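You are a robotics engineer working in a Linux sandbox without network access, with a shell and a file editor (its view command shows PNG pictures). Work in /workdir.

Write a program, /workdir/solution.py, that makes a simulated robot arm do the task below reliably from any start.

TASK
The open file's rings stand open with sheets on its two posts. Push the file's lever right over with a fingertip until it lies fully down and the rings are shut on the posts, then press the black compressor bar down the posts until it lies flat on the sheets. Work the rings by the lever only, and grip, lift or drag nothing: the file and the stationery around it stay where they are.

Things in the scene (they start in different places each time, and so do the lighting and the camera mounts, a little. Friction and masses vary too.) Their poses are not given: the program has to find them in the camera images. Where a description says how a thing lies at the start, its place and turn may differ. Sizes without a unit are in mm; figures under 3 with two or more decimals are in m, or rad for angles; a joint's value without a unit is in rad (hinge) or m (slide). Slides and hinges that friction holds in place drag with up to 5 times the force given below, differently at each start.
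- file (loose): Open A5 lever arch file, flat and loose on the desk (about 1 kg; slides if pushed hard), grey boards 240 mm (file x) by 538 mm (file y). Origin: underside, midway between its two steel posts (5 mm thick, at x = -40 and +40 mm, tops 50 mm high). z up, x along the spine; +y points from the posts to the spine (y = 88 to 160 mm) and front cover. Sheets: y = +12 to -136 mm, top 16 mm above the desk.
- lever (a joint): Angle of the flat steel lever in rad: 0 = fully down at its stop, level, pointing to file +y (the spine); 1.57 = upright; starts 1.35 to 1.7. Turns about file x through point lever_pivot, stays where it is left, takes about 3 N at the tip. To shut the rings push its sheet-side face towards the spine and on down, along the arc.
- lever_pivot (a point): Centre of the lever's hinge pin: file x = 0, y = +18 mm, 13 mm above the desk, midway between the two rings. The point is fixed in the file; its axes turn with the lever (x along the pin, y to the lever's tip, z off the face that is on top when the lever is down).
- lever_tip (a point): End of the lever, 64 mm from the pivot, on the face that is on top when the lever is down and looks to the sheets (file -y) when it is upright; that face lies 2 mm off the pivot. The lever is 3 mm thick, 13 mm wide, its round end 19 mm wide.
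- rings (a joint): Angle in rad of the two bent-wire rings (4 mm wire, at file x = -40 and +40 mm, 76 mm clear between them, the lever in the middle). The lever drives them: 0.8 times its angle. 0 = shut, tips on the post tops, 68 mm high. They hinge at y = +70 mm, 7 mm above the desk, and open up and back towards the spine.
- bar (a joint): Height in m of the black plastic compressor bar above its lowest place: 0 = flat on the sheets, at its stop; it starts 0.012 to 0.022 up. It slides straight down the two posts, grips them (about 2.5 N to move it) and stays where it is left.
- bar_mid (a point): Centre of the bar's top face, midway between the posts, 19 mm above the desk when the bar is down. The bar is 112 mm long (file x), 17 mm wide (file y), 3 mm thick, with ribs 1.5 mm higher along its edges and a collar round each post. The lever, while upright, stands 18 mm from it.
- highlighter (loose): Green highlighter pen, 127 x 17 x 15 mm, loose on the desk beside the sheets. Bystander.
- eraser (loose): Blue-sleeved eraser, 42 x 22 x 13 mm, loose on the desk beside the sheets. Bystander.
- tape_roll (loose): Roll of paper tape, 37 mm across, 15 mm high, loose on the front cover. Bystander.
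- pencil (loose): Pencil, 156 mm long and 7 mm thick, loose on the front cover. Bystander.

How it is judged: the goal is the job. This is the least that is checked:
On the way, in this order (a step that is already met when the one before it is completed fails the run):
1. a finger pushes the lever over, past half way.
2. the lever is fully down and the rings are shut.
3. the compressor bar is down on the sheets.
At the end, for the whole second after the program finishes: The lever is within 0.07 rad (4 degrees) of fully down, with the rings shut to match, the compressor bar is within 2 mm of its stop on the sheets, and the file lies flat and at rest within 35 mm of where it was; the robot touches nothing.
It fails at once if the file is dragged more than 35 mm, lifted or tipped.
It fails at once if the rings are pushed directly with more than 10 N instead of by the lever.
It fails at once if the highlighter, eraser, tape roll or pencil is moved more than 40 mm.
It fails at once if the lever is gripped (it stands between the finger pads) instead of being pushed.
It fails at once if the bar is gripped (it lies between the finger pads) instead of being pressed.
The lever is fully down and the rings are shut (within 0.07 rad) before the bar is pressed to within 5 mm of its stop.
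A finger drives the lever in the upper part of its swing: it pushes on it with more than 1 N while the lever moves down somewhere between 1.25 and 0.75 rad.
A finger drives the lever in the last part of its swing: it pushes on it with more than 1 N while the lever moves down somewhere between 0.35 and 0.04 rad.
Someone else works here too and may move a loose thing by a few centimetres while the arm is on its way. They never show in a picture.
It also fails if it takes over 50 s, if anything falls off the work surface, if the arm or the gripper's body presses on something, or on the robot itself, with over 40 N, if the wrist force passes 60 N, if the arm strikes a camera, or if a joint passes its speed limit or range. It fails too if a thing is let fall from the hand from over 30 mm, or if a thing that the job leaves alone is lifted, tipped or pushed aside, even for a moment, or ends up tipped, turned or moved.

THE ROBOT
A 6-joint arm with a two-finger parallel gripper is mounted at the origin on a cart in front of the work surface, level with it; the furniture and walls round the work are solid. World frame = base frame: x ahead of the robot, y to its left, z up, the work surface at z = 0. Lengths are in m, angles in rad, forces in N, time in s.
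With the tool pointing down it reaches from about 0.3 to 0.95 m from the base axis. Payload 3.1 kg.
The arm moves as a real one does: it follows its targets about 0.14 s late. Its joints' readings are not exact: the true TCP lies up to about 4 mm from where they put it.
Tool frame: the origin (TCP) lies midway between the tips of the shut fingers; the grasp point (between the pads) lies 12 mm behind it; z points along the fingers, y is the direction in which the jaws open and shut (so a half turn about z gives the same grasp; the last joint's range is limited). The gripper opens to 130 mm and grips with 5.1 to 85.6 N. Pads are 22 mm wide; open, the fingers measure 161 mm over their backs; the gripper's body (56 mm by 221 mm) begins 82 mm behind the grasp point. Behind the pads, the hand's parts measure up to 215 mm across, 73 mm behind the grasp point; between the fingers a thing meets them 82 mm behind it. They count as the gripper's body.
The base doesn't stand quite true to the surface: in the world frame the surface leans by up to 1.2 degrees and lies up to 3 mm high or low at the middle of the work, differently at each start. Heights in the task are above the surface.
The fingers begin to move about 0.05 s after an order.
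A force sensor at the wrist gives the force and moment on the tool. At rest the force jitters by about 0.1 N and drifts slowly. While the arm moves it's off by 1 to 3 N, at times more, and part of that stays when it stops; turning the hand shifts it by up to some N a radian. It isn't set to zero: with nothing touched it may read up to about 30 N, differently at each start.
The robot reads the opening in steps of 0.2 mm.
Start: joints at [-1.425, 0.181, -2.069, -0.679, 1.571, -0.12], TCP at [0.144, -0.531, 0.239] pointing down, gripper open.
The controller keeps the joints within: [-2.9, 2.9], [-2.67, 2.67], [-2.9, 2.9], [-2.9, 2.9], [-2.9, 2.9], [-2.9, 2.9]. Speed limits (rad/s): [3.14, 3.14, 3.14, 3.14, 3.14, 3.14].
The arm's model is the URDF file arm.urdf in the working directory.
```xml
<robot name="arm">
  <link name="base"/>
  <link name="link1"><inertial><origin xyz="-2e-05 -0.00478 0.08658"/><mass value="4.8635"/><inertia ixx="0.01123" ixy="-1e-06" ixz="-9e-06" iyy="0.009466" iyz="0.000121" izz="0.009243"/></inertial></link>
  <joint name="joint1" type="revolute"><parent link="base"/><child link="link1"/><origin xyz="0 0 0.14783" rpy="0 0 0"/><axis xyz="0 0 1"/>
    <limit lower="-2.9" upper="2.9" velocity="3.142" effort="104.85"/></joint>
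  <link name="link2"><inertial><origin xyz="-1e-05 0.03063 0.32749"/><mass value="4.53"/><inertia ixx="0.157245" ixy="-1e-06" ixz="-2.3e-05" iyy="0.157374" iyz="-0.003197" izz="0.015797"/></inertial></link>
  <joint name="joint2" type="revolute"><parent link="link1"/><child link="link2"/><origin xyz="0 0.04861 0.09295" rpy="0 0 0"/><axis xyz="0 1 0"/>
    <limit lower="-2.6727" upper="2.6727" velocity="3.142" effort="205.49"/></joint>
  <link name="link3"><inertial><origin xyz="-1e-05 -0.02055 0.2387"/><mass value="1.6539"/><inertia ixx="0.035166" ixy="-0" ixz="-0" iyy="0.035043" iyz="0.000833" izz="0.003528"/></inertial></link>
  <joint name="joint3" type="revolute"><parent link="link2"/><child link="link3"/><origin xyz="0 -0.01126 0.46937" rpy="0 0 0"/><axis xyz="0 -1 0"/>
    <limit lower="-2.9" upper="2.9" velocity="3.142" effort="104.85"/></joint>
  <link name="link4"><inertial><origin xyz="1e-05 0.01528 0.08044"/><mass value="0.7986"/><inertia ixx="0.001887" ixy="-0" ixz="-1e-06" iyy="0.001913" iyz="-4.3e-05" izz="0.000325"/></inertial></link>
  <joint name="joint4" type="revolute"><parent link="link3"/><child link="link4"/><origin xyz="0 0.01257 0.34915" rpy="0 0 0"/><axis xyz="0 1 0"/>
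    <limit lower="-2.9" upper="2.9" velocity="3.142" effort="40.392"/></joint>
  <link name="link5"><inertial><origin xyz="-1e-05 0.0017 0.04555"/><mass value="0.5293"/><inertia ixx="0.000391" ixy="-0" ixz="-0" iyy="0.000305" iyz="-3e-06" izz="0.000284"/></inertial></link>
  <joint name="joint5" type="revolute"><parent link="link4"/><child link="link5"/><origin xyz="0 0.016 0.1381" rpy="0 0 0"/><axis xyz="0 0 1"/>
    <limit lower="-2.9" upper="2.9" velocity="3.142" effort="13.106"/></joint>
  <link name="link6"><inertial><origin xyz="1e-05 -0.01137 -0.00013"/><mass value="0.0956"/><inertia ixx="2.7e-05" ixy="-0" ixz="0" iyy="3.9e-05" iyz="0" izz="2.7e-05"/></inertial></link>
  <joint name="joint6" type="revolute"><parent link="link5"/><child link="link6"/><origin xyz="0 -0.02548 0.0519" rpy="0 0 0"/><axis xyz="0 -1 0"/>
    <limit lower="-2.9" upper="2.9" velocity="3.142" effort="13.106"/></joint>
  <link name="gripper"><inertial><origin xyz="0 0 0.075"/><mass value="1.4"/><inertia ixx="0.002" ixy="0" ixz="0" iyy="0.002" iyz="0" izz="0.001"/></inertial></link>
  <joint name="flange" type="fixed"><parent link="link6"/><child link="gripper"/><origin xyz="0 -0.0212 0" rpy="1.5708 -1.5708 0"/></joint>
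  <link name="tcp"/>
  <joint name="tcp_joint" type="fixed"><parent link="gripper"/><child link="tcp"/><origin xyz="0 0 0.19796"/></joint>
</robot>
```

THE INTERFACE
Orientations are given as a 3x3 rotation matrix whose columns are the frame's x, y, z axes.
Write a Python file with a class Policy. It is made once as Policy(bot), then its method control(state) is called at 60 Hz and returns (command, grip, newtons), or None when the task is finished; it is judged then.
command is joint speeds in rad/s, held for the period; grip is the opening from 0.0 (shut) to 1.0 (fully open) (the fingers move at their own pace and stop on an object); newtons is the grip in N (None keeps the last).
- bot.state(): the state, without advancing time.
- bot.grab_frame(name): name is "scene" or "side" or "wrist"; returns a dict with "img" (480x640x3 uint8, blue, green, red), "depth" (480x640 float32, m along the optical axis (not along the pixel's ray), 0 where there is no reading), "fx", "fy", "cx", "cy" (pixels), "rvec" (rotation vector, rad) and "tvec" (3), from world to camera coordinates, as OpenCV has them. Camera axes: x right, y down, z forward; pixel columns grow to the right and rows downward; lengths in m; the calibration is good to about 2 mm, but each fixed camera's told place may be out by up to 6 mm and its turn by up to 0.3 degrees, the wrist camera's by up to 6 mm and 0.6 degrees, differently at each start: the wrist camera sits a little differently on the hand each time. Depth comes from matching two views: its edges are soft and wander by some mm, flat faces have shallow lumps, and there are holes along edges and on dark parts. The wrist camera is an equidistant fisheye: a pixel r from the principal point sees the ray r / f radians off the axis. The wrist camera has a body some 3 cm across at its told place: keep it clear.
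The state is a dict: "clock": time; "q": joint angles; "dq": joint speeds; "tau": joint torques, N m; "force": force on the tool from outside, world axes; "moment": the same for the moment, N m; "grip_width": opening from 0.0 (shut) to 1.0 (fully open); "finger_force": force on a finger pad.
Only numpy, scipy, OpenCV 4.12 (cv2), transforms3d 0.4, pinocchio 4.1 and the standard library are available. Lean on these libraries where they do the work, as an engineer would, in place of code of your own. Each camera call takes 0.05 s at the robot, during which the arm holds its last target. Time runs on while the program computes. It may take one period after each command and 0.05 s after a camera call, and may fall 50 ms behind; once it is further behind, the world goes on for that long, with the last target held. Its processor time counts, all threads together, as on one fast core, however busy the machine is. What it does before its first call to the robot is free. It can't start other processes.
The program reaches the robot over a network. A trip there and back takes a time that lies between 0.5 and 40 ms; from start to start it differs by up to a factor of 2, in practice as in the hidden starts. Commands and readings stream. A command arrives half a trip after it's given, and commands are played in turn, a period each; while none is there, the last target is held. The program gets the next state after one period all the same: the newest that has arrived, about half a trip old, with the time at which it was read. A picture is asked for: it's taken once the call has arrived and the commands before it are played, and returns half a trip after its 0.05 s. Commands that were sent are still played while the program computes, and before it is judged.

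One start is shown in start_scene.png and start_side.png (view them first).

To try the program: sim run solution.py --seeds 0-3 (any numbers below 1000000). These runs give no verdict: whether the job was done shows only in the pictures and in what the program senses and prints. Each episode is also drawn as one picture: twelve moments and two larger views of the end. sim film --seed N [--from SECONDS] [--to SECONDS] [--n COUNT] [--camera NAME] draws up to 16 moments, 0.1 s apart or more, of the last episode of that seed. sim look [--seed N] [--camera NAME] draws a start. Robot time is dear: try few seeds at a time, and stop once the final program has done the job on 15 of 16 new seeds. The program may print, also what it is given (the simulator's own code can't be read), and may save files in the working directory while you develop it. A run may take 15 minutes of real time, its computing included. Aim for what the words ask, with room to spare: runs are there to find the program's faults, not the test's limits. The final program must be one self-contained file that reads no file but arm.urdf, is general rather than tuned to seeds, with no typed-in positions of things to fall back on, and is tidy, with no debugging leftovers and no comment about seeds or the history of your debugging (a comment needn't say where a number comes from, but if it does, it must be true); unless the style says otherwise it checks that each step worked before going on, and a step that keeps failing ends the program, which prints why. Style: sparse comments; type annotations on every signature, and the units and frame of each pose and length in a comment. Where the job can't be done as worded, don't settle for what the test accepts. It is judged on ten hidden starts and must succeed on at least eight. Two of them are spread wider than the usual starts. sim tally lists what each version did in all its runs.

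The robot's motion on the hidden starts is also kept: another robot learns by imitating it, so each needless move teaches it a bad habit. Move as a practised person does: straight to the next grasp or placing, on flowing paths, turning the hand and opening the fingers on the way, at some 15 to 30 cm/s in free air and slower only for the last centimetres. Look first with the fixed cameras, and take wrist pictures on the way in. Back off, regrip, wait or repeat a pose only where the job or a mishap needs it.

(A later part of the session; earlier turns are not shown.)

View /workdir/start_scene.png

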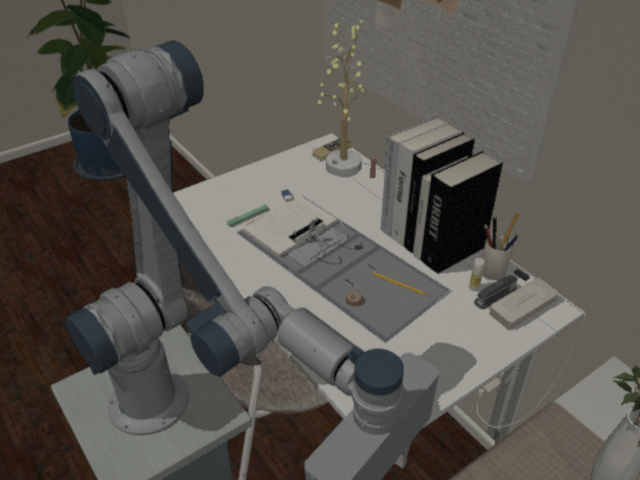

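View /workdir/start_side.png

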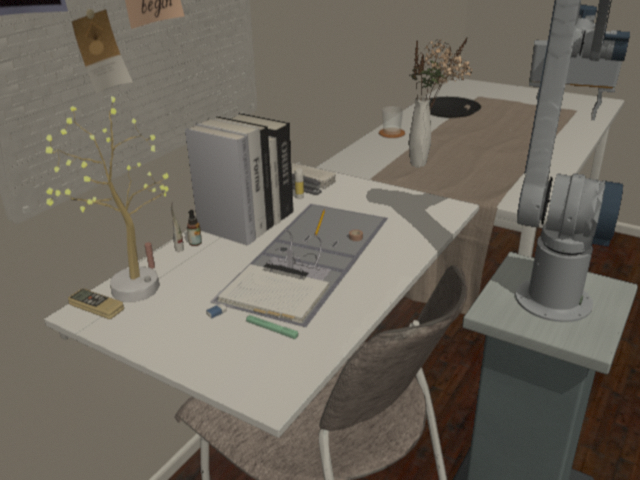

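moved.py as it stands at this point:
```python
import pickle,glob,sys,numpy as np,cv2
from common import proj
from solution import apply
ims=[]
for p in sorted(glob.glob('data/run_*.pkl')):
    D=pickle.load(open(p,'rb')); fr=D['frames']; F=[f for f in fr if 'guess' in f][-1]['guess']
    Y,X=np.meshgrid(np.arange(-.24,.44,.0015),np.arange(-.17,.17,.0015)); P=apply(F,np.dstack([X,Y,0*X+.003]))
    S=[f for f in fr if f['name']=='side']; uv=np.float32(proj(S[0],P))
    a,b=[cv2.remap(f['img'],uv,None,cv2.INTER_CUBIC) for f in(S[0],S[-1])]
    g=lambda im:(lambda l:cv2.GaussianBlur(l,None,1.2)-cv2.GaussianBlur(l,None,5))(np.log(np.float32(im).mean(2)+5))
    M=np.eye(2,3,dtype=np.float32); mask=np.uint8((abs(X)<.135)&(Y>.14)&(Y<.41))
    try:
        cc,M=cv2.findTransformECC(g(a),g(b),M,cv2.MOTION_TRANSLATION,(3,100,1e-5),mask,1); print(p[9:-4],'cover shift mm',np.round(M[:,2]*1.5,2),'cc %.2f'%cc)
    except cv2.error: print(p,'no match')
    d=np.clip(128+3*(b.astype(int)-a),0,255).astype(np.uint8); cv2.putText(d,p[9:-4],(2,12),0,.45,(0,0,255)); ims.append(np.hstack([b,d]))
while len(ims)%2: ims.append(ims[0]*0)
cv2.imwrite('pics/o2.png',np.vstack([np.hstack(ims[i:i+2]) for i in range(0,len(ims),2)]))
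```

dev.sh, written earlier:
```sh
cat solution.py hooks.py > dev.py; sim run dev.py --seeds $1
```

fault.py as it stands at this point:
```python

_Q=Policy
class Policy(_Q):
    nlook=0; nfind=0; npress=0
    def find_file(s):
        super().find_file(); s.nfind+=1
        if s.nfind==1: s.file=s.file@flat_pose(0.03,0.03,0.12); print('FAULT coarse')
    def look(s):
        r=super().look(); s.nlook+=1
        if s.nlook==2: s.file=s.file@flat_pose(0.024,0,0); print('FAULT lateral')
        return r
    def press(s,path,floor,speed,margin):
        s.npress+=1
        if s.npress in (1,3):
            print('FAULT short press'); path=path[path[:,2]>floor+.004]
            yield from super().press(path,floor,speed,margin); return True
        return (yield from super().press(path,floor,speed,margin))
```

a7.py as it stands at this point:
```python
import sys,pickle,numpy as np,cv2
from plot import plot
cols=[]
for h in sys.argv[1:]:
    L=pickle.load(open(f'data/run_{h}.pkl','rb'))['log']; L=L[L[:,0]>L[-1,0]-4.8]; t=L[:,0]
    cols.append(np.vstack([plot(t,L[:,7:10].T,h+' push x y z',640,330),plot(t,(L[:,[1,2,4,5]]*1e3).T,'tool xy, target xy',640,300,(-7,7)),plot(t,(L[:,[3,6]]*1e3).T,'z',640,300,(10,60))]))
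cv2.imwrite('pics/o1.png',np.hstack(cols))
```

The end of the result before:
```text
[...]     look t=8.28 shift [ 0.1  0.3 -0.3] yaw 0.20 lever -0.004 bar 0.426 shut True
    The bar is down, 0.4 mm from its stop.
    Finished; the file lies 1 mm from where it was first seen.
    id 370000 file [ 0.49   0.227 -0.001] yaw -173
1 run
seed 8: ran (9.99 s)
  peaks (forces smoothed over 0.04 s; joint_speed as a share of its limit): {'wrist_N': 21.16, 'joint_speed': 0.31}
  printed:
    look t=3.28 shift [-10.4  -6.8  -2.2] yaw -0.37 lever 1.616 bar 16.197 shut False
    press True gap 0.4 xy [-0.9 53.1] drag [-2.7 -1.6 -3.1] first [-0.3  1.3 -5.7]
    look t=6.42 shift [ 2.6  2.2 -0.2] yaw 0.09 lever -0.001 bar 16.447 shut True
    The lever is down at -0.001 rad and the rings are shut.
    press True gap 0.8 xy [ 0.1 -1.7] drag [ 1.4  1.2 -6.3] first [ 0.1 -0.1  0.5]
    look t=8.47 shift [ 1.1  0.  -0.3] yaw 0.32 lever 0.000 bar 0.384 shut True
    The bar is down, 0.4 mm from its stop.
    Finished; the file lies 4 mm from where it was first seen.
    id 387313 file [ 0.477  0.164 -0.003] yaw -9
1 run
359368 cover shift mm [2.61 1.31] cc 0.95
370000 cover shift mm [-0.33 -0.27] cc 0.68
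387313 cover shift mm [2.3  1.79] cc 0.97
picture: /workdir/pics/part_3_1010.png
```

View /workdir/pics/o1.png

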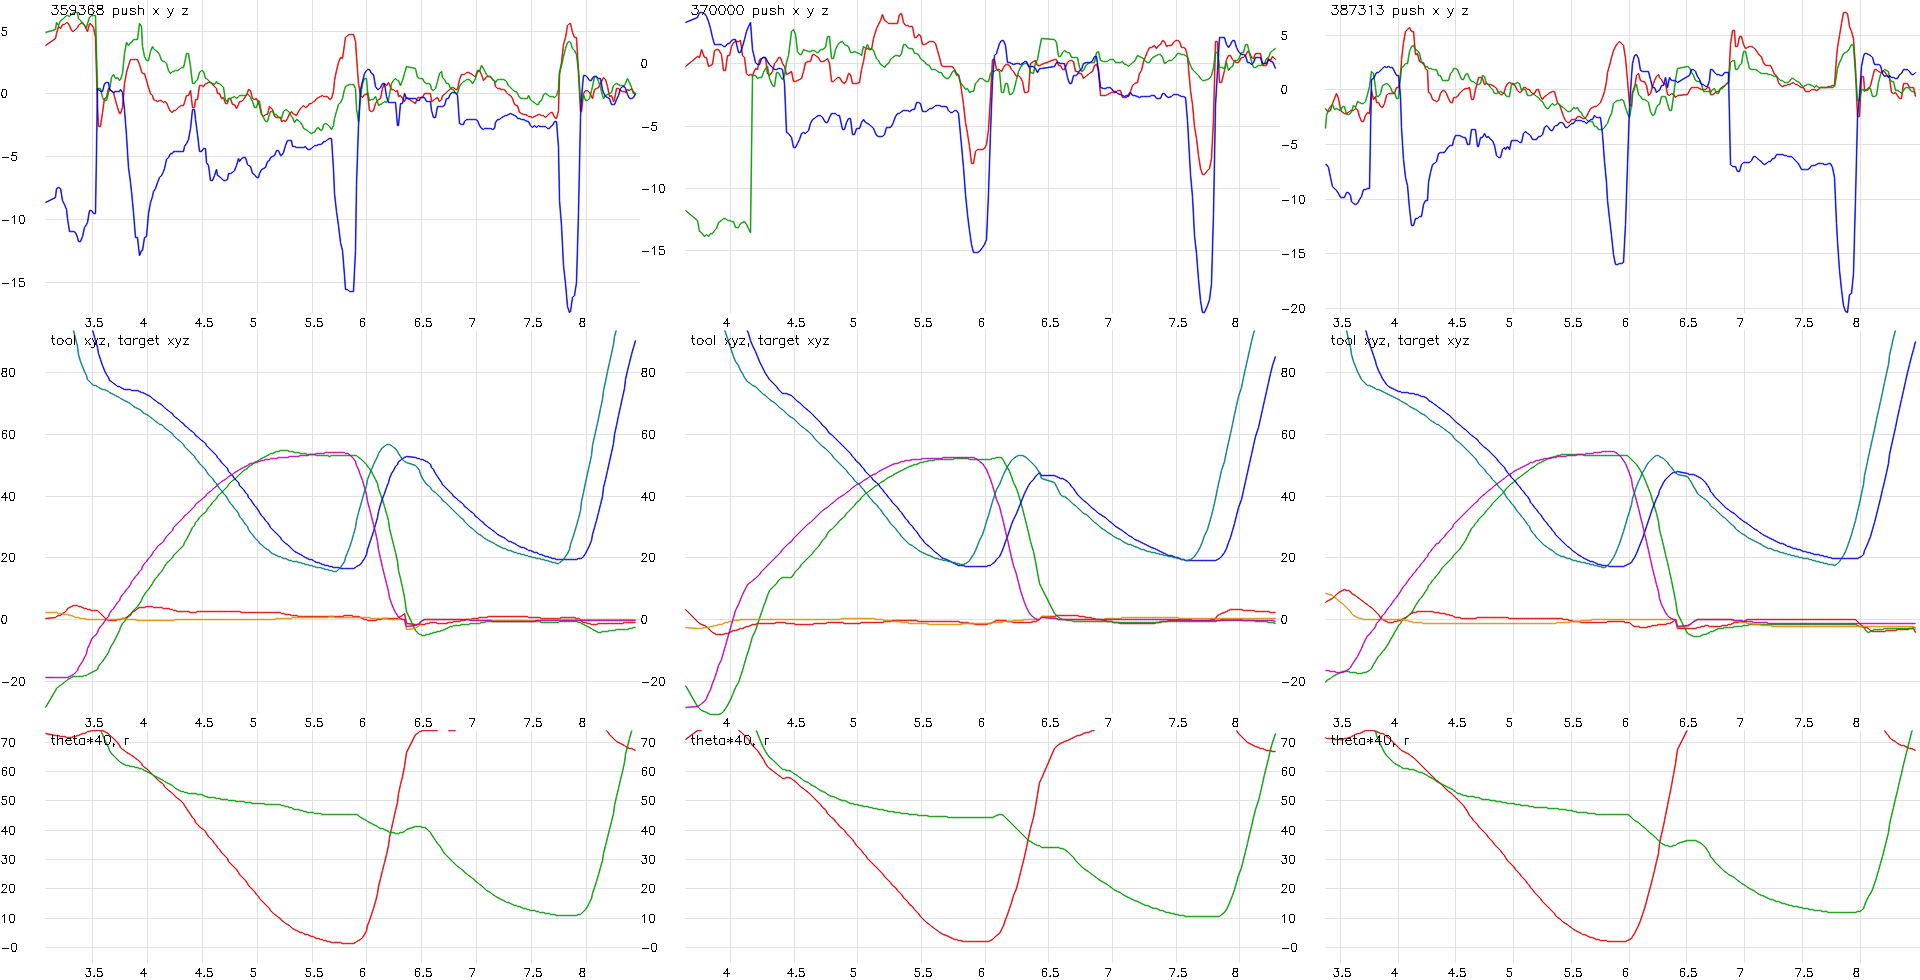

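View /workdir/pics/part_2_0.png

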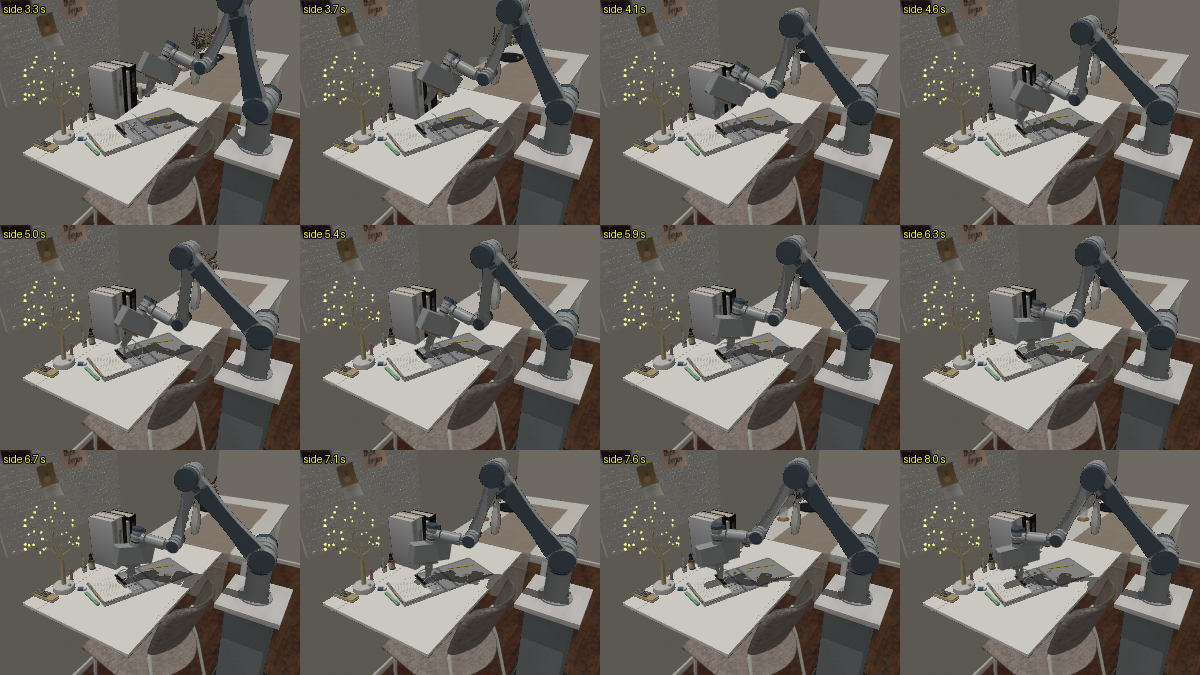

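```bash
cd /workdir; sed -n '/^def lever_stroke/,$p' solution.py
sed -i 's/def press(s,path,floor,speed,margin):/def press(s,path,floor,speed,margin,rot=None,turned=None):/; s/print(.FAULT short press.); path=path\[path\[:,2\]>floor+.004\]/print("FAULT short press"); k=path[:,2]>floor+.004; path=path[k]; turned=None if turned is None else turned[k]/; s/super().press(path,floor,speed,margin)/super().press(path,floor,speed,margin,rot,turned)/' fault.py
cat solution.py hooks.py fault.py > devf.py; rm -f data/run_*; sim run devf.py --seeds 9-10; python3 moved.py
```

```text
def lever_stroke(angles: Array) -> tuple[Array, Array]:
    """TCP (m, file frame) and the hand's lean (rad) that put the lever at falling `angles`.

    A level push on the steep lever would slide the file. So the finger leans over the
    lever's tip and slips down past it, and both its slope and its friction pin the file.
    """
    def ray(angle: Array) -> Array:
        return np.stack([np.zeros_like(angle), np.cos(angle), np.sin(angle)], axis=-1)

    leans = LAST_LEAN + (FIRST_LEAN - LAST_LEAN) * ease((angles - 0.15) / 1.1)
    steep = np.clip((angles - 0.4) / max(angles[0] - 0.4, 0.9), 0.0, 1.0)
    overlaps = LAST_OVERLAP + (FIRST_OVERLAP - LAST_OVERLAP) * steep ** 3
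    tips = PIVOT + LEVER_LENGTH * ray(angles) + LEVER_FACE * ray(angles + np.pi / 2)
    edges = tips - overlaps[:, None] * ray(np.minimum(angles, np.pi / 2 - leans))
    return edges - TIP_HALF_Y * ray(-leans), leans


class Policy:
    def __init__(self, bot: Any) -> None:
        self.finder = FileFinder()
        self.bot = bot
        state = bot.state()
        self.arm = Arm(state)
        self.camera = WristCamera(bot.grab_frame("wrist"), self.arm.tool)
        self.file = np.eye(4)  # latest estimate of the file's pose
        self.bar = BAR_HIGHEST  # latest estimate of the bar's lift, m
        self.first_place: Array | None = None  # of the file at the first close look, m, world
        self.job = self.run()

    def control(self, state: dict[str, Any]) -> tuple[Array, float, float] | None:
        self.arm.read(state)
        try:
            next(self.job)
        except StopIteration:
            return None
        return self.arm.command(), 0.0, 40.0

    def run(self) -> Steps:
        try:
            self.find_file()
            yield from self.shut_rings()
            yield from self.lower_bar()
            shift = np.linalg.norm(self.file[:3, 3] - self.first_place)
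            print(f"Finished; the file lies {1000 * shift:.0f} mm from where it was first seen.")
        except StepFailed as failure:
            print(f"Gave up: {failure}.")

    def to_world(self, points: Array) -> Array:
        """Points in m, from the file frame to the world frame."""
        return apply(self.file, points)

    def to_file(self, pose: Array) -> Array:
        """Position of a pose, in m in the file frame."""
        return apply(np.linalg.inv(self.file), pose[:3, 3])

    def hand_rotation(self, lean: float) -> Array:
        """Fingers in line along file y, camera away from the base, leaning (rad) to the spine."""
        side = np.sign(self.file[:3, 0] @ self.file[:3, 3])
        return self.file[:3, :3] @ pin.rpy.rotate("x", -lean) @ np.diag([side, -side, -1.0])

    def look(self) -> Sighting | None:
        seen = self.camera.measure(self.bot.grab_frame("wrist"), self.file)
        if seen is not None:
            self.file = seen.pose
            self.first_place = seen.pose[:3, 3] if self.first_place is None else self.first_place
            self.bar = self.bar if seen.bar is None else seen.bar
        return seen

    def find_file(self) -> None:
        for _ in range(TRIES):
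            pose = self.finder.find([self.bot.grab_frame(name) for name in ("scene", "side")])
            if pose is not None:
                self.file = pose
                return
        raise StepFailed("the fixed cameras don't show the file")

    def overloaded(self) -> bool:
        return bool(np.linalg.norm(self.arm.force()) > OVERLOAD)

    def approach(self) -> Steps:
        """Goes to the look point behind the lever; returns the sighting from there."""
        for _ in range(TRIES + 1):
            here, goal = self.arm.target[:3, 3], self.to_world(LOOK_POINT)
            above = goal + min(0.11, np.linalg.norm(goal - here) / 4) * UP
            lead = (2 * here + above) / 3
            lead[:2] *= max(1.0, INNER_REACH / np.linalg.norm(lead[:2]))
            yield from self.arm.follow(bezier(here, lead, above, goal), TRAVEL_SPEED, 0.08,
                                       self.hand_rotation(FIRST_LEAN))
            seen = self.look()
            if seen is None:
                self.find_file()
            elif np.linalg.norm(self.to_world(LOOK_POINT) - goal) < 0.025:
                return seen
            print("The file is not where it was expected; looking again.")
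            self.arm.speed = 0.0
        raise StepFailed("the wrist camera can't fix the file's place")

    def press(self, path: Array, floor: float, speed: float, margin: float,
              rotation: Array | None = None, turned: Array | None = None) -> Steps:
        """Pushes along a path (m, file frame); True if it meets a stop at height `floor`."""
        drags = [0.0]

        def gap() -> float:
            return self.to_file(self.arm.tool)[2] - floor

        def feel() -> bool:
            self.arm.give_way(self.file[:3, :2])
            down = self.arm.force() @ self.file[:3, 2]
            if STOP_ZONE < gap() < 2.5 * STOP_ZONE:
                drags.append(down)
            return self.overloaded() or (gap() < STOP_ZONE and down > np.median(drags) + margin)

        limit = np.interp(path[:, 2] - floor, [0.002, 0.012], [SEAT_SPEED, speed])
        met = yield from self.arm.follow(self.to_world(path), limit, 0.0, rotation, turned, feel)
        self.arm.end_giving()
        return met and abs(gap()) < 1.5 * STOP_ZONE

    def rise(self) -> Steps:
        self.arm.speed = 0.0
        here = self.to_file(self.arm.target)
        path = np.linspace(here, [here[0], here[1], CLEAR_HEIGHT], 60)
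        yield from self.arm.follow(self.to_world(path), NEAR_SPEED, 0.0)

    def swing_lever(self, angle: float, margin: float) -> Steps:
        """Pushes the lever over from `angle`; True if it was felt to reach its stop."""
        def jammed() -> bool:
            self.arm.give_way(self.file[:3, :1])
            return self.overloaded()

        def turning(leans: Array) -> tuple[Array, Array]:
            return self.hand_rotation(leans[-1]), (leans[0] - leans) / max(np.ptp(leans), 1e-9)

        angles = np.linspace(max(angle, 0.3) + 0.1, -0.25, 200)
        path, leans = lever_stroke(angles)
        first, second = self.to_world(path[:2])
        lead = self.arm.curve_to(first, 0.018 * unit(second - first))
        yield from self.arm.follow(lead, NEAR_SPEED, LEVER_SPEED, self.hand_rotation(leans[0]))
        self.arm.tare()
        self.arm.trimming = False
        if angles[0] > 1.0:  # make sure of the lever before going on into the mechanism
            split = np.argmax(angles < angles[0] - 0.55)
            blocked = yield from self.arm.follow(self.to_world(path[:split + 1]), LEVER_SPEED,
                                                 LEVER_SPEED, *turning(leans[:split + 1]), jammed)
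            if blocked or np.linalg.norm(self.arm.force(12)) < TOUCH:
                self.arm.end_giving()
                return False
            path, leans = path[split:], leans[split:]
        floor = PIVOT[2] + LEVER_FACE + TIP_HALF_Y * np.sin(LAST_LEAN)
        return (yield from self.press(path, floor, LEVER_SPEED, margin, *turning(leans)))

    def over_bar(self, gap: float) -> Array:
        """TCP `gap` above the ribs at the bar's middle (m, file frame)."""
        return (BAR_TOP + BAR_RIB + self.bar + gap) * UP

    def shut_rings(self) -> Steps:
        """Ends with the lever down and the fingertip just above the bar."""
        for margin in STOP_MARGINS:
            seen = yield from self.approach()
            # A low lever beside open rings is a false reading, off the rings' crank.
            trusted = seen.lever is not None and (seen.lever > 0.3 or seen.rings_shut)
            if (yield from self.swing_lever(seen.lever if trusted else LEVER_WIDEST, margin)):
                here, goal = self.to_file(self.arm.target), self.over_bar(0.011)
                hop = bezier(here, np.r_[here[:2], goal[2]], goal + 0.014 * UP, goal)
                yield from self.arm.follow(self.to_world(hop), NEAR_SPEED, BAR_SPEED,
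                                           self.hand_rotation(0.0))
                seen = self.look()
                if seen is None or seen.lever is None:
                    print("The lever can't be seen; going by the stop that was felt.")
                    return
                if seen.lever < LEVER_DOWN and seen.rings_shut:
                    print(f"The lever is down at {seen.lever:.3f} rad and the rings are shut.")
                    return
            print("The lever is not down yet.")
            yield from self.rise()
        raise StepFailed("the lever would not go down and shut the rings")

    def lower_bar(self) -> Steps:
        """Ends with the bar down and the hand clear of the file."""
        for margin in STOP_MARGINS:
            top = self.over_bar(0.003)
            lead = self.arm.curve_to(self.to_world(top), -0.004 * self.file[:3, 2])
            speed = np.interp(self.bar, [0.0, 0.008], [SEAT_SPEED, BAR_SPEED])
            yield from self.arm.follow(lead, NEAR_SPEED, speed)
            path = np.linspace(top, (BAR_TOP - 0.012) * UP, 80)
            felt = yield from self.press(path, BAR_TOP, BAR_SPEED, margin)
            yield from self.rise()
            seen = self.look()
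            if seen is not None and seen.lever is not None and seen.lever > LEVER_DOWN:
                raise StepFailed("the lever has come up again")
            if seen is not None and seen.bar is not None:
                if seen.bar < BAR_DOWN:
                    print(f"The bar is down, {1000 * seen.bar:.1f} mm from its stop.")
                    return
            elif felt:
                print("The bar can't be seen; going by the stop that was felt.")
                return
            print("The bar is not down yet.")
        raise StepFailed("the bar would not go down on the sheets")
seed 9: ran (17.71 s)
  peaks (forces smoothed over 0.04 s; joint_speed as a share of its limit): {'wrist_N': 24.84, 'joint_speed': 0.31}
  printed:
    FAULT coarse
    look t=3.04 shift [-43.8 -31.2  -1. ] yaw -10.36 lever 1.580 bar 20.991 shut False
    The file is not where it was expected; looking again.
    look t=3.64 shift [-0.7 -0.4 -0.2] yaw 0.08 lever 1.569 bar 21.402 shut False
    FAULT lateral
    The lever is not down yet.
    look t=5.72 shift [-23.9  -0.4   0.2] yaw 0.31 lever 1.553 bar 21.214 shut False
    FAULT short press
    press False gap 8.4 xy [-0.4 52.7] drag [-2.  -2.3 -5.2] first [-0.1  0.6 -6.9]
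    look t=8.44 shift [ 0.8  0.7 -0.9] yaw -0.85 lever 0.121 bar 21.412 shut True
    The lever is not down yet.
    look t=9.68 shift [-0.5 -0.1  0.6] yaw 0.28 lever 0.115 bar 21.307 shut True
    press True gap -1.1 xy [ 0.2 52.4] drag [ 0.3  0.  -0.6] first [ 1.5  0.1 -0. ]
    look t=12.22 shift [ 0.2  0.1 -0.7] yaw -0.22 lever -0.003 bar 21.497 shut True
    The lever is down at -0.003 rad and the rings are shut.
    FAULT short press
    press False gap 7.6 xy [-0.4  0.4] drag [ 1.  -0.5 -9.2] first [ 0.9 -0.4 -1.7]
    look t=13.82 shift [0.3 0.2 0. ] yaw -0.25 lever -0.007 bar 5.601 shut True
    The bar is not down yet.
    press True gap 0.3 xy [0.5 0.5] drag [ 0.6 -0.2 -0.8] first [ 0.5 -0.2  0.8]
    look t=16.15 shift [-0.3 -0.1 -0. ] yaw 0.15 lever -0.006 bar 0.246 shut True
    The bar is down, 0.2 mm from its stop.
    Finished; the file lies 1 mm from where it was first seen.
    id 361655 file [ 0.523 -0.007 -0.002] yaw -1
seed 10: ran (17.58 s)
  peaks (forces smoothed over 0.04 s; joint_speed as a share of its limit): {'wrist_N': 24.56, 'joint_speed': 0.29}
  printed:
    FAULT coarse
    look t=3.52 shift [-24.7 -26.9   0.8] yaw -5.03 lever 1.498 bar 13.861 shut False
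    The file is not where it was expected; looking again.
    look t=4.03 shift [-0.1  0.5 -0.2] yaw -0.09 lever 1.499 bar 13.977 shut False
    FAULT lateral
    The lever is not down yet.
    look t=6.15 shift [-23.6  -0.2   0. ] yaw 0.04 lever 1.495 bar 13.701 shut False
    FAULT short press
    press False gap 10.0 xy [-2.4 54. ] drag None first [ 0.3 -0.5 -6.2]
    look t=8.75 shift [-0.5  0.8  0.3] yaw 0.10 lever 0.114 bar 13.619 shut True
    The lever is not down yet.
    look t=10.03 shift [ 0.7 -1.2 -0.3] yaw -0.50 lever 0.111 bar 13.725 shut True
    press True gap 0.0 xy [-2.2 52.9] drag [ 1.2 -0.3  0.5] first [-0.1  0.6  1.1]
    look t=12.45 shift [-0.7  1.1  0.3] yaw 0.51 lever -0.006 bar 13.665 shut True
    The lever is down at -0.006 rad and the rings are shut.
    FAULT short press
    press False gap 6.1 xy [-1.2  0.9] drag [-0.9 -0.5 -2.1] first [ 1.2  0.1 -0.1]
    look t=13.82 shift [ 0.6 -0.6 -0.1] yaw -0.38 lever -0.004 bar 4.227 shut True
    The bar is not down yet.
    press True gap 0.5 xy [-2.   0.5] drag [ 1.4 -0.   0.7] first [0.6 0.  1.3]
    look t=16.04 shift [-0.3  0.5  0. ] yaw 0.27 lever -0.006 bar 0.382 shut True
    The bar is down, 0.4 mm from its stop.
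    Finished; the file lies 1 mm from where it was first seen.
    id 383053 file [0.484 0.243 0.001] yaw -154
seed 9 drawn, picture: /workdir/pics/film_58_9.png
seed 10 drawn, picture: /workdir/pics/film_58_10.png
2 run
361655 cover shift mm [-0.01  0.02] cc 1.00
383053 cover shift mm [ 0.19 -0.14] cc 0.73
```

```bash
cd /workdir; sed -i 's/print(f"Finished; the file lies {1000 \* shift:.0f} mm from where it was first seen.")/print(f"Finished; the file has shifted {1000 * shift:.0f} mm since the first close look.")/' solution.py; sed -i 's/Finished; the file has shifted {1000 \* shift:.0f} mm since the first close look./Finished; the file moved {1000 * shift:.0f} mm after the first close look./' solution.py; awk 'length>100{print FNR": "length}' solution.py; sim run solution.py --seeds 2000-2007 | grep -v drawn; sim tally | tail -1
```

```text
seed 2000: ran (9.51 s)
  peaks (forces smoothed over 0.04 s; joint_speed as a share of its limit): {'wrist_N': 23.53, 'joint_speed': 0.28}
  printed:
    The lever is down at -0.006 rad and the rings are shut.
    The bar is down, 0.3 mm from its stop.
    Finished; the file moved 1 mm after the first close look.
seed 2001: ran (8.93 s)
  peaks (forces smoothed over 0.04 s; joint_speed as a share of its limit): {'wrist_N': 25.83, 'joint_speed': 0.25}
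  printed:
    The lever is down at -0.003 rad and the rings are shut.
    The bar is down, 0.4 mm from its stop.
    Finished; the file moved 1 mm after the first close look.
seed 2002: ran (10.38 s)
  peaks (forces smoothed over 0.04 s; joint_speed as a share of its limit): {'wrist_N': 19.4, 'joint_speed': 0.27}
  printed:
    The lever is down at -0.004 rad and the rings are shut.
    The bar is down, 0.4 mm from its stop.
    Finished; the file moved 1 mm after the first close look.
seed 2003: ran (10.72 s)
  peaks (forces smoothed over 0.04 s; joint_speed as a share of its limit): {'wrist_N': 21.61, 'joint_speed': 0.37}
  printed:
    The lever is down at -0.005 rad and the rings are shut.
    The bar is down, 0.4 mm from its stop.
    Finished; the file moved 2 mm after the first close look.
seed 2004: ran (9.51 s)
  peaks (forces smoothed over 0.04 s; joint_speed as a share of its limit): {'wrist_N': 23.48, 'joint_speed': 0.24}
  printed:
    The lever is down at -0.007 rad and the rings are shut.
    The bar is down, 0.4 mm from its stop.
    Finished; the file moved 1 mm after the first close look.
seed 2005: ran (9.87 s)
  peaks (forces smoothed over 0.04 s; joint_speed as a share of its limit): {'wrist_N': 26.08, 'joint_speed': 0.26}
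  printed:
    The lever is down at -0.004 rad and the rings are shut.
    The bar is down, 0.3 mm from its stop.
    Finished; the file moved 1 mm after the first close look.
seed 2006: ran (10.12 s)
  peaks (forces smoothed over 0.04 s; joint_speed as a share of its limit): {'wrist_N': 24.25, 'joint_speed': 0.27}
  printed:
    The lever is down at -0.005 rad and the rings are shut.
    The bar is down, 0.3 mm from its stop.
    Finished; the file moved 1 mm after the first close look.
seed 2007: ran (9.39 s)
  peaks (forces smoothed over 0.04 s; joint_speed as a share of its limit): {'wrist_N': 21.6, 'joint_speed': 0.26}
  printed:
    The lever is down at -0.005 rad and the rings are shut.
    The bar is down, 0.3 mm from its stop.
    Finished; the file moved 2 mm after the first close look.
8 run
version 13, solution.py as it stands: 8 runs, on seeds 2000-2007; peak wrist force 26 N, highest fall 0 mm, largest shift of a thing to be left alone 1 mm
```

```bash
cd /workdir; sim run solution.py --seeds 2008-2015 | grep -v drawn; sim tally
python3 - <<'E'
import cv2,glob,numpy as np
ims=[]
for s in range(2000,2016):
    im=cv2.imread(sorted(glob.glob(f'pics/film_*_{s}.png'))[-1]); a=cv2.resize(im[675:1000,:600],(480,260),interpolation=cv2.INTER_AREA)
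    b=np.hstack([cv2.resize(im[40:190,90:270],(240,200)),cv2.resize(im[490:640,990:1170],(240,200))]); c=np.vstack([a,b]); cv2.putText(c,str(s),(400,20),0,.6,(0,0,255),2); ims.append(c)
cv2.imwrite('pics/o1.png',np.vstack([np.hstack(ims[i:i+4]) for i in range(0,16,4)]))
E
```

View /workdir/pics/o1.png

```text
seed 2008: ran (9.36 s)
  peaks (forces smoothed over 0.04 s; joint_speed as a share of its limit): {'wrist_N': 22.14, 'joint_speed': 0.25}
  printed:
    The lever is down at -0.003 rad and the rings are shut.
    The bar is down, 0.2 mm from its stop.
    Finished; the file moved 0 mm after the first close look.
seed 2009: ran (9.04 s)
  peaks (forces smoothed over 0.04 s; joint_speed as a share of its limit): {'wrist_N': 23.5, 'joint_speed': 0.28}
  printed:
    The lever is down at -0.006 rad and the rings are shut.
    The bar is down, 0.3 mm from its stop.
    Finished; the file moved 0 mm after the first close look.
seed 2010: ran (9.63 s)
  peaks (forces smoothed over 0.04 s; joint_speed as a share of its limit): {'wrist_N': 21.01, 'joint_speed': 0.28}
  printed:
    The lever is down at -0.005 rad and the rings are shut.
    The bar is down, 0.2 mm from its stop.
    Finished; the file moved 1 mm after the first close look.
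seed 2011: ran (10.17 s)
  peaks (forces smoothed over 0.04 s; joint_speed as a share of its limit): {'wrist_N': 23.19, 'joint_speed': 0.28}
  printed:
    The lever is down at -0.004 rad and the rings are shut.
    The bar is down, 0.3 mm from its stop.
    Finished; the file moved 1 mm after the first close look.
seed 2012: ran (10.25 s)
  peaks (forces smoothed over 0.04 s; joint_speed as a share of its limit): {'wrist_N': 20.87, 'joint_speed': 0.24}
  printed:
    The lever is down at -0.006 rad and the rings are shut.
    The bar is down, 0.4 mm from its stop.
    Finished; the file moved 1 mm after the first close look.
seed 2013: ran (10.4 s)
  peaks (forces smoothed over 0.04 s; joint_speed as a share of its limit): {'wrist_N': 25.7, 'joint_speed': 0.21}
  printed:
    The lever is down at -0.007 rad and the rings are shut.
    The bar is down, 0.3 mm from its stop.
    Finished; the file moved 1 mm after the first close look.
seed 2014: ran (10.07 s)
  peaks (forces smoothed over 0.04 s; joint_speed as a share of its limit): {'wrist_N': 21.07, 'joint_speed': 0.27}
  printed:
    The lever is down at -0.005 rad and the rings are shut.
    The bar is down, 0.4 mm from its stop.
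    Finished; the file moved 2 mm after the first close look.
seed 2015: ran (9.24 s)
  peaks (forces smoothed over 0.04 s; joint_speed as a share of its limit): {'wrist_N': 26.06, 'joint_speed': 0.27}
  printed:
    The lever is down at -0.001 rad and the rings are shut.
    The bar is down, 0.4 mm from its stop.
    Finished; the file moved 1 mm after the first close look.
8 run
versions 1-1: 8 runs
version 2, probe1.py: 5 runs, on seeds 0-4; peak wrist force 3 N, highest fall 0 mm, largest shift of a thing to be left alone 0 mm
version 3, dev.py: 3 runs, on seeds 0-2; peak wrist force 34 N, highest fall 0 mm, largest shift of a thing to be left alone 4 mm
version 4, dev.py: 6 runs, on seeds 3-8; peak wrist force 22 N, highest fall 0 mm, largest shift of a thing to be left alone 5 mm
version 5, dev.py: 6 runs, on seeds 3-8; peak wrist force 20 N, highest fall 0 mm, largest shift of a thing to be left alone 5 mm
version 6, dev.py: 3 runs, on seeds 5-7; peak wrist force 24 N, highest fall 0 mm, largest shift of a thing to be left alone 3 mm
version 7, devf.py: 2 runs, on seeds 9-10; peak wrist force 25 N, highest fall 0 mm, largest shift of a thing to be left alone 0 mm
version 8, solution.py: 16 runs, on seeds 1000-1015; peak wrist force 33 N, highest fall 0 mm, largest shift of a thing to be left alone 46 mm
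version 9, dev.py: 1 runs, on seeds 1010; peak wrist force 33 N, highest fall 0 mm, largest shift of a thing to be left alone 46 mm
version 10, dev.py: 3 runs, on seeds 0,6,1010; peak wrist force 24 N, highest fall 0 mm, largest shift of a thing to be left alone 4 mm
version 11, dev.py: 3 runs, on seeds 5,8,1010; peak wrist force 21 N, highest fall 0 mm, largest shift of a thing to be left alone 5 mm
version 12, devf.py: 2 runs, on seeds 9-10; peak wrist force 25 N, highest fall 0 mm, largest shift of a thing to be left alone 0 mm
version 13, solution.py as it stands: 16 runs, on seeds 2000-2015; peak wrist force 26 N, highest fall 0 mm, largest shift of a thing to be left alone 1 mm
```

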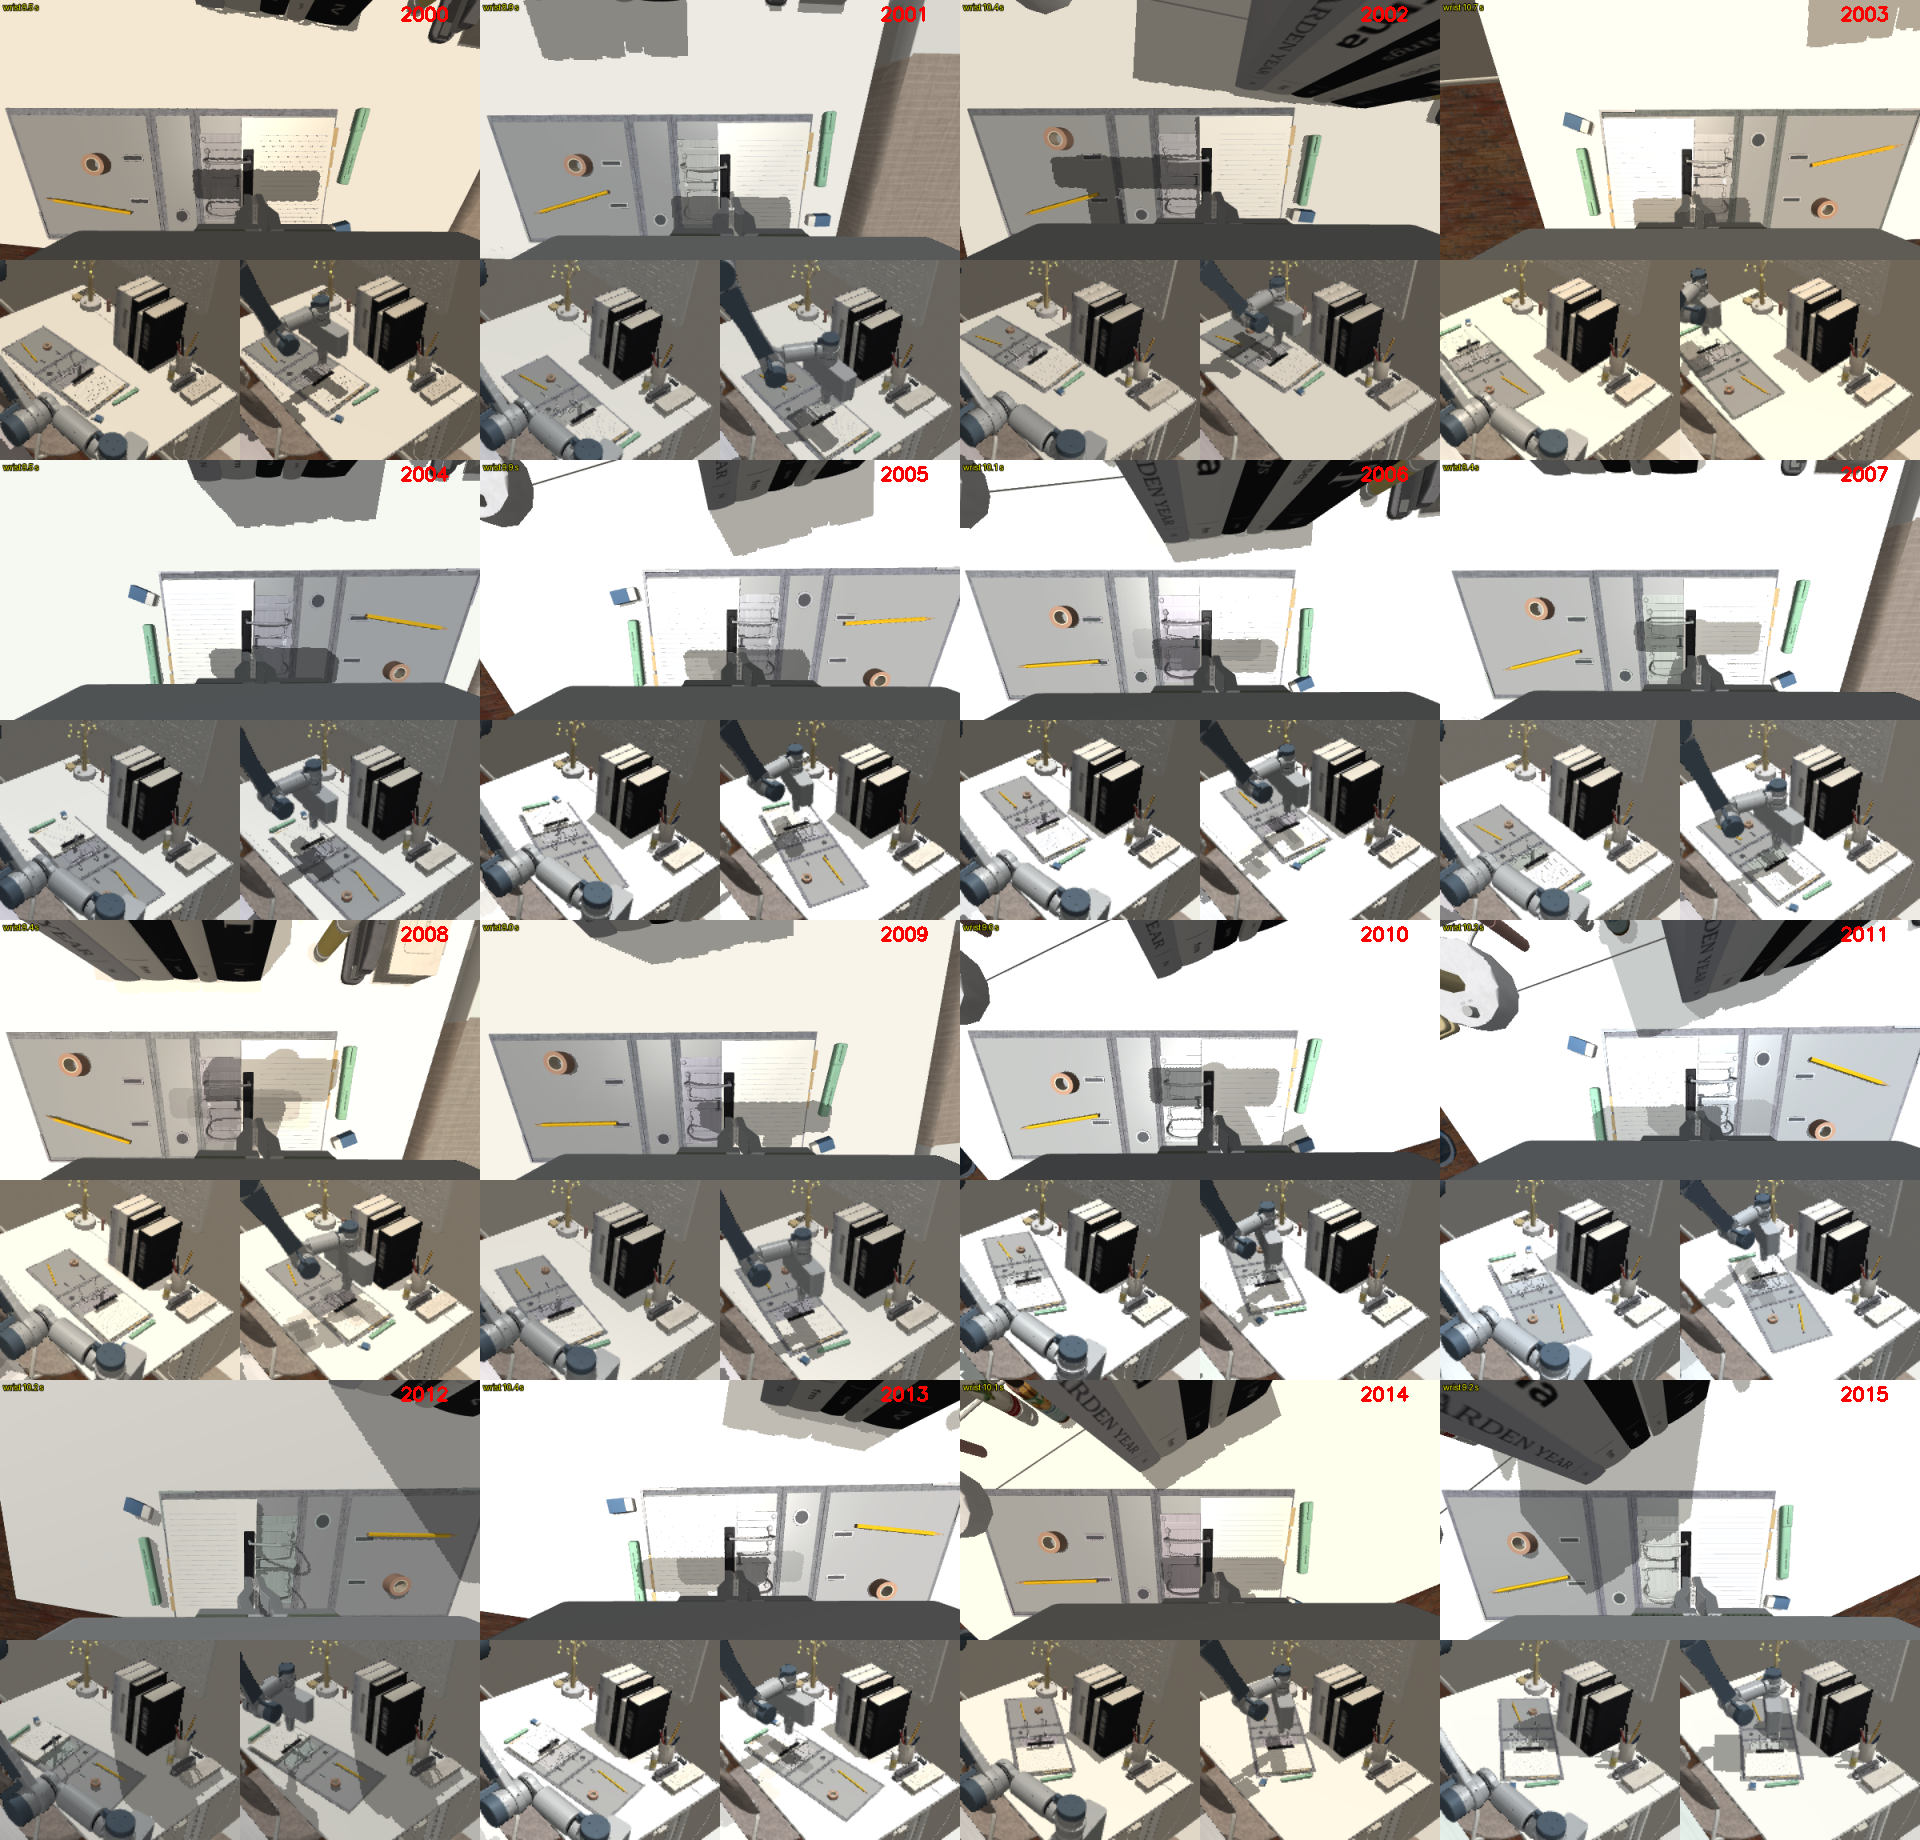

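```bash
cd /workdir; python3 - <<'E'
import ast,re
src=open('solution.py').read(); t=ast.parse(src)
for n in ast.walk(t):
    if isinstance(n,ast.FunctionDef):
        a=[x for x in n.args.args+([n.args.vararg] if n.args.vararg else []) if x.arg!='self' and x.annotation is None]
        if a or n.returns is None: print('unannotated',n.name)
names={n.id for n in ast.walk(t) if isinstance(n,ast.Name) and isinstance(n.ctx,ast.Store) and n.id.isupper()}|{n.name for n in ast.walk(t) if isinstance(n,ast.FunctionDef)}
print('used once:',[n for n in names if len(re.findall(r'\b'+n+r'\b',src))<2]); print(re.findall(r'(?i)seed|debug|pickle|open\(',src), src.count('\n'),'lines')
E
mkdir -p dev; for f in *.py dev.sh data keep; do [ $f = solution.py ] || mv $f dev/; done; rm -rf __pycache__; ls; sim tally | tail -1
```

```text
used once: []
[] 600 lines
arm.urdf
dev
pics
solution.py
start_scene.png
start_side.png
version 13, solution.py as it stands: 16 runs, on seeds 2000-2015; peak wrist force 26 N, highest fall 0 mm, largest shift of a thing to be left alone 1 mm
```

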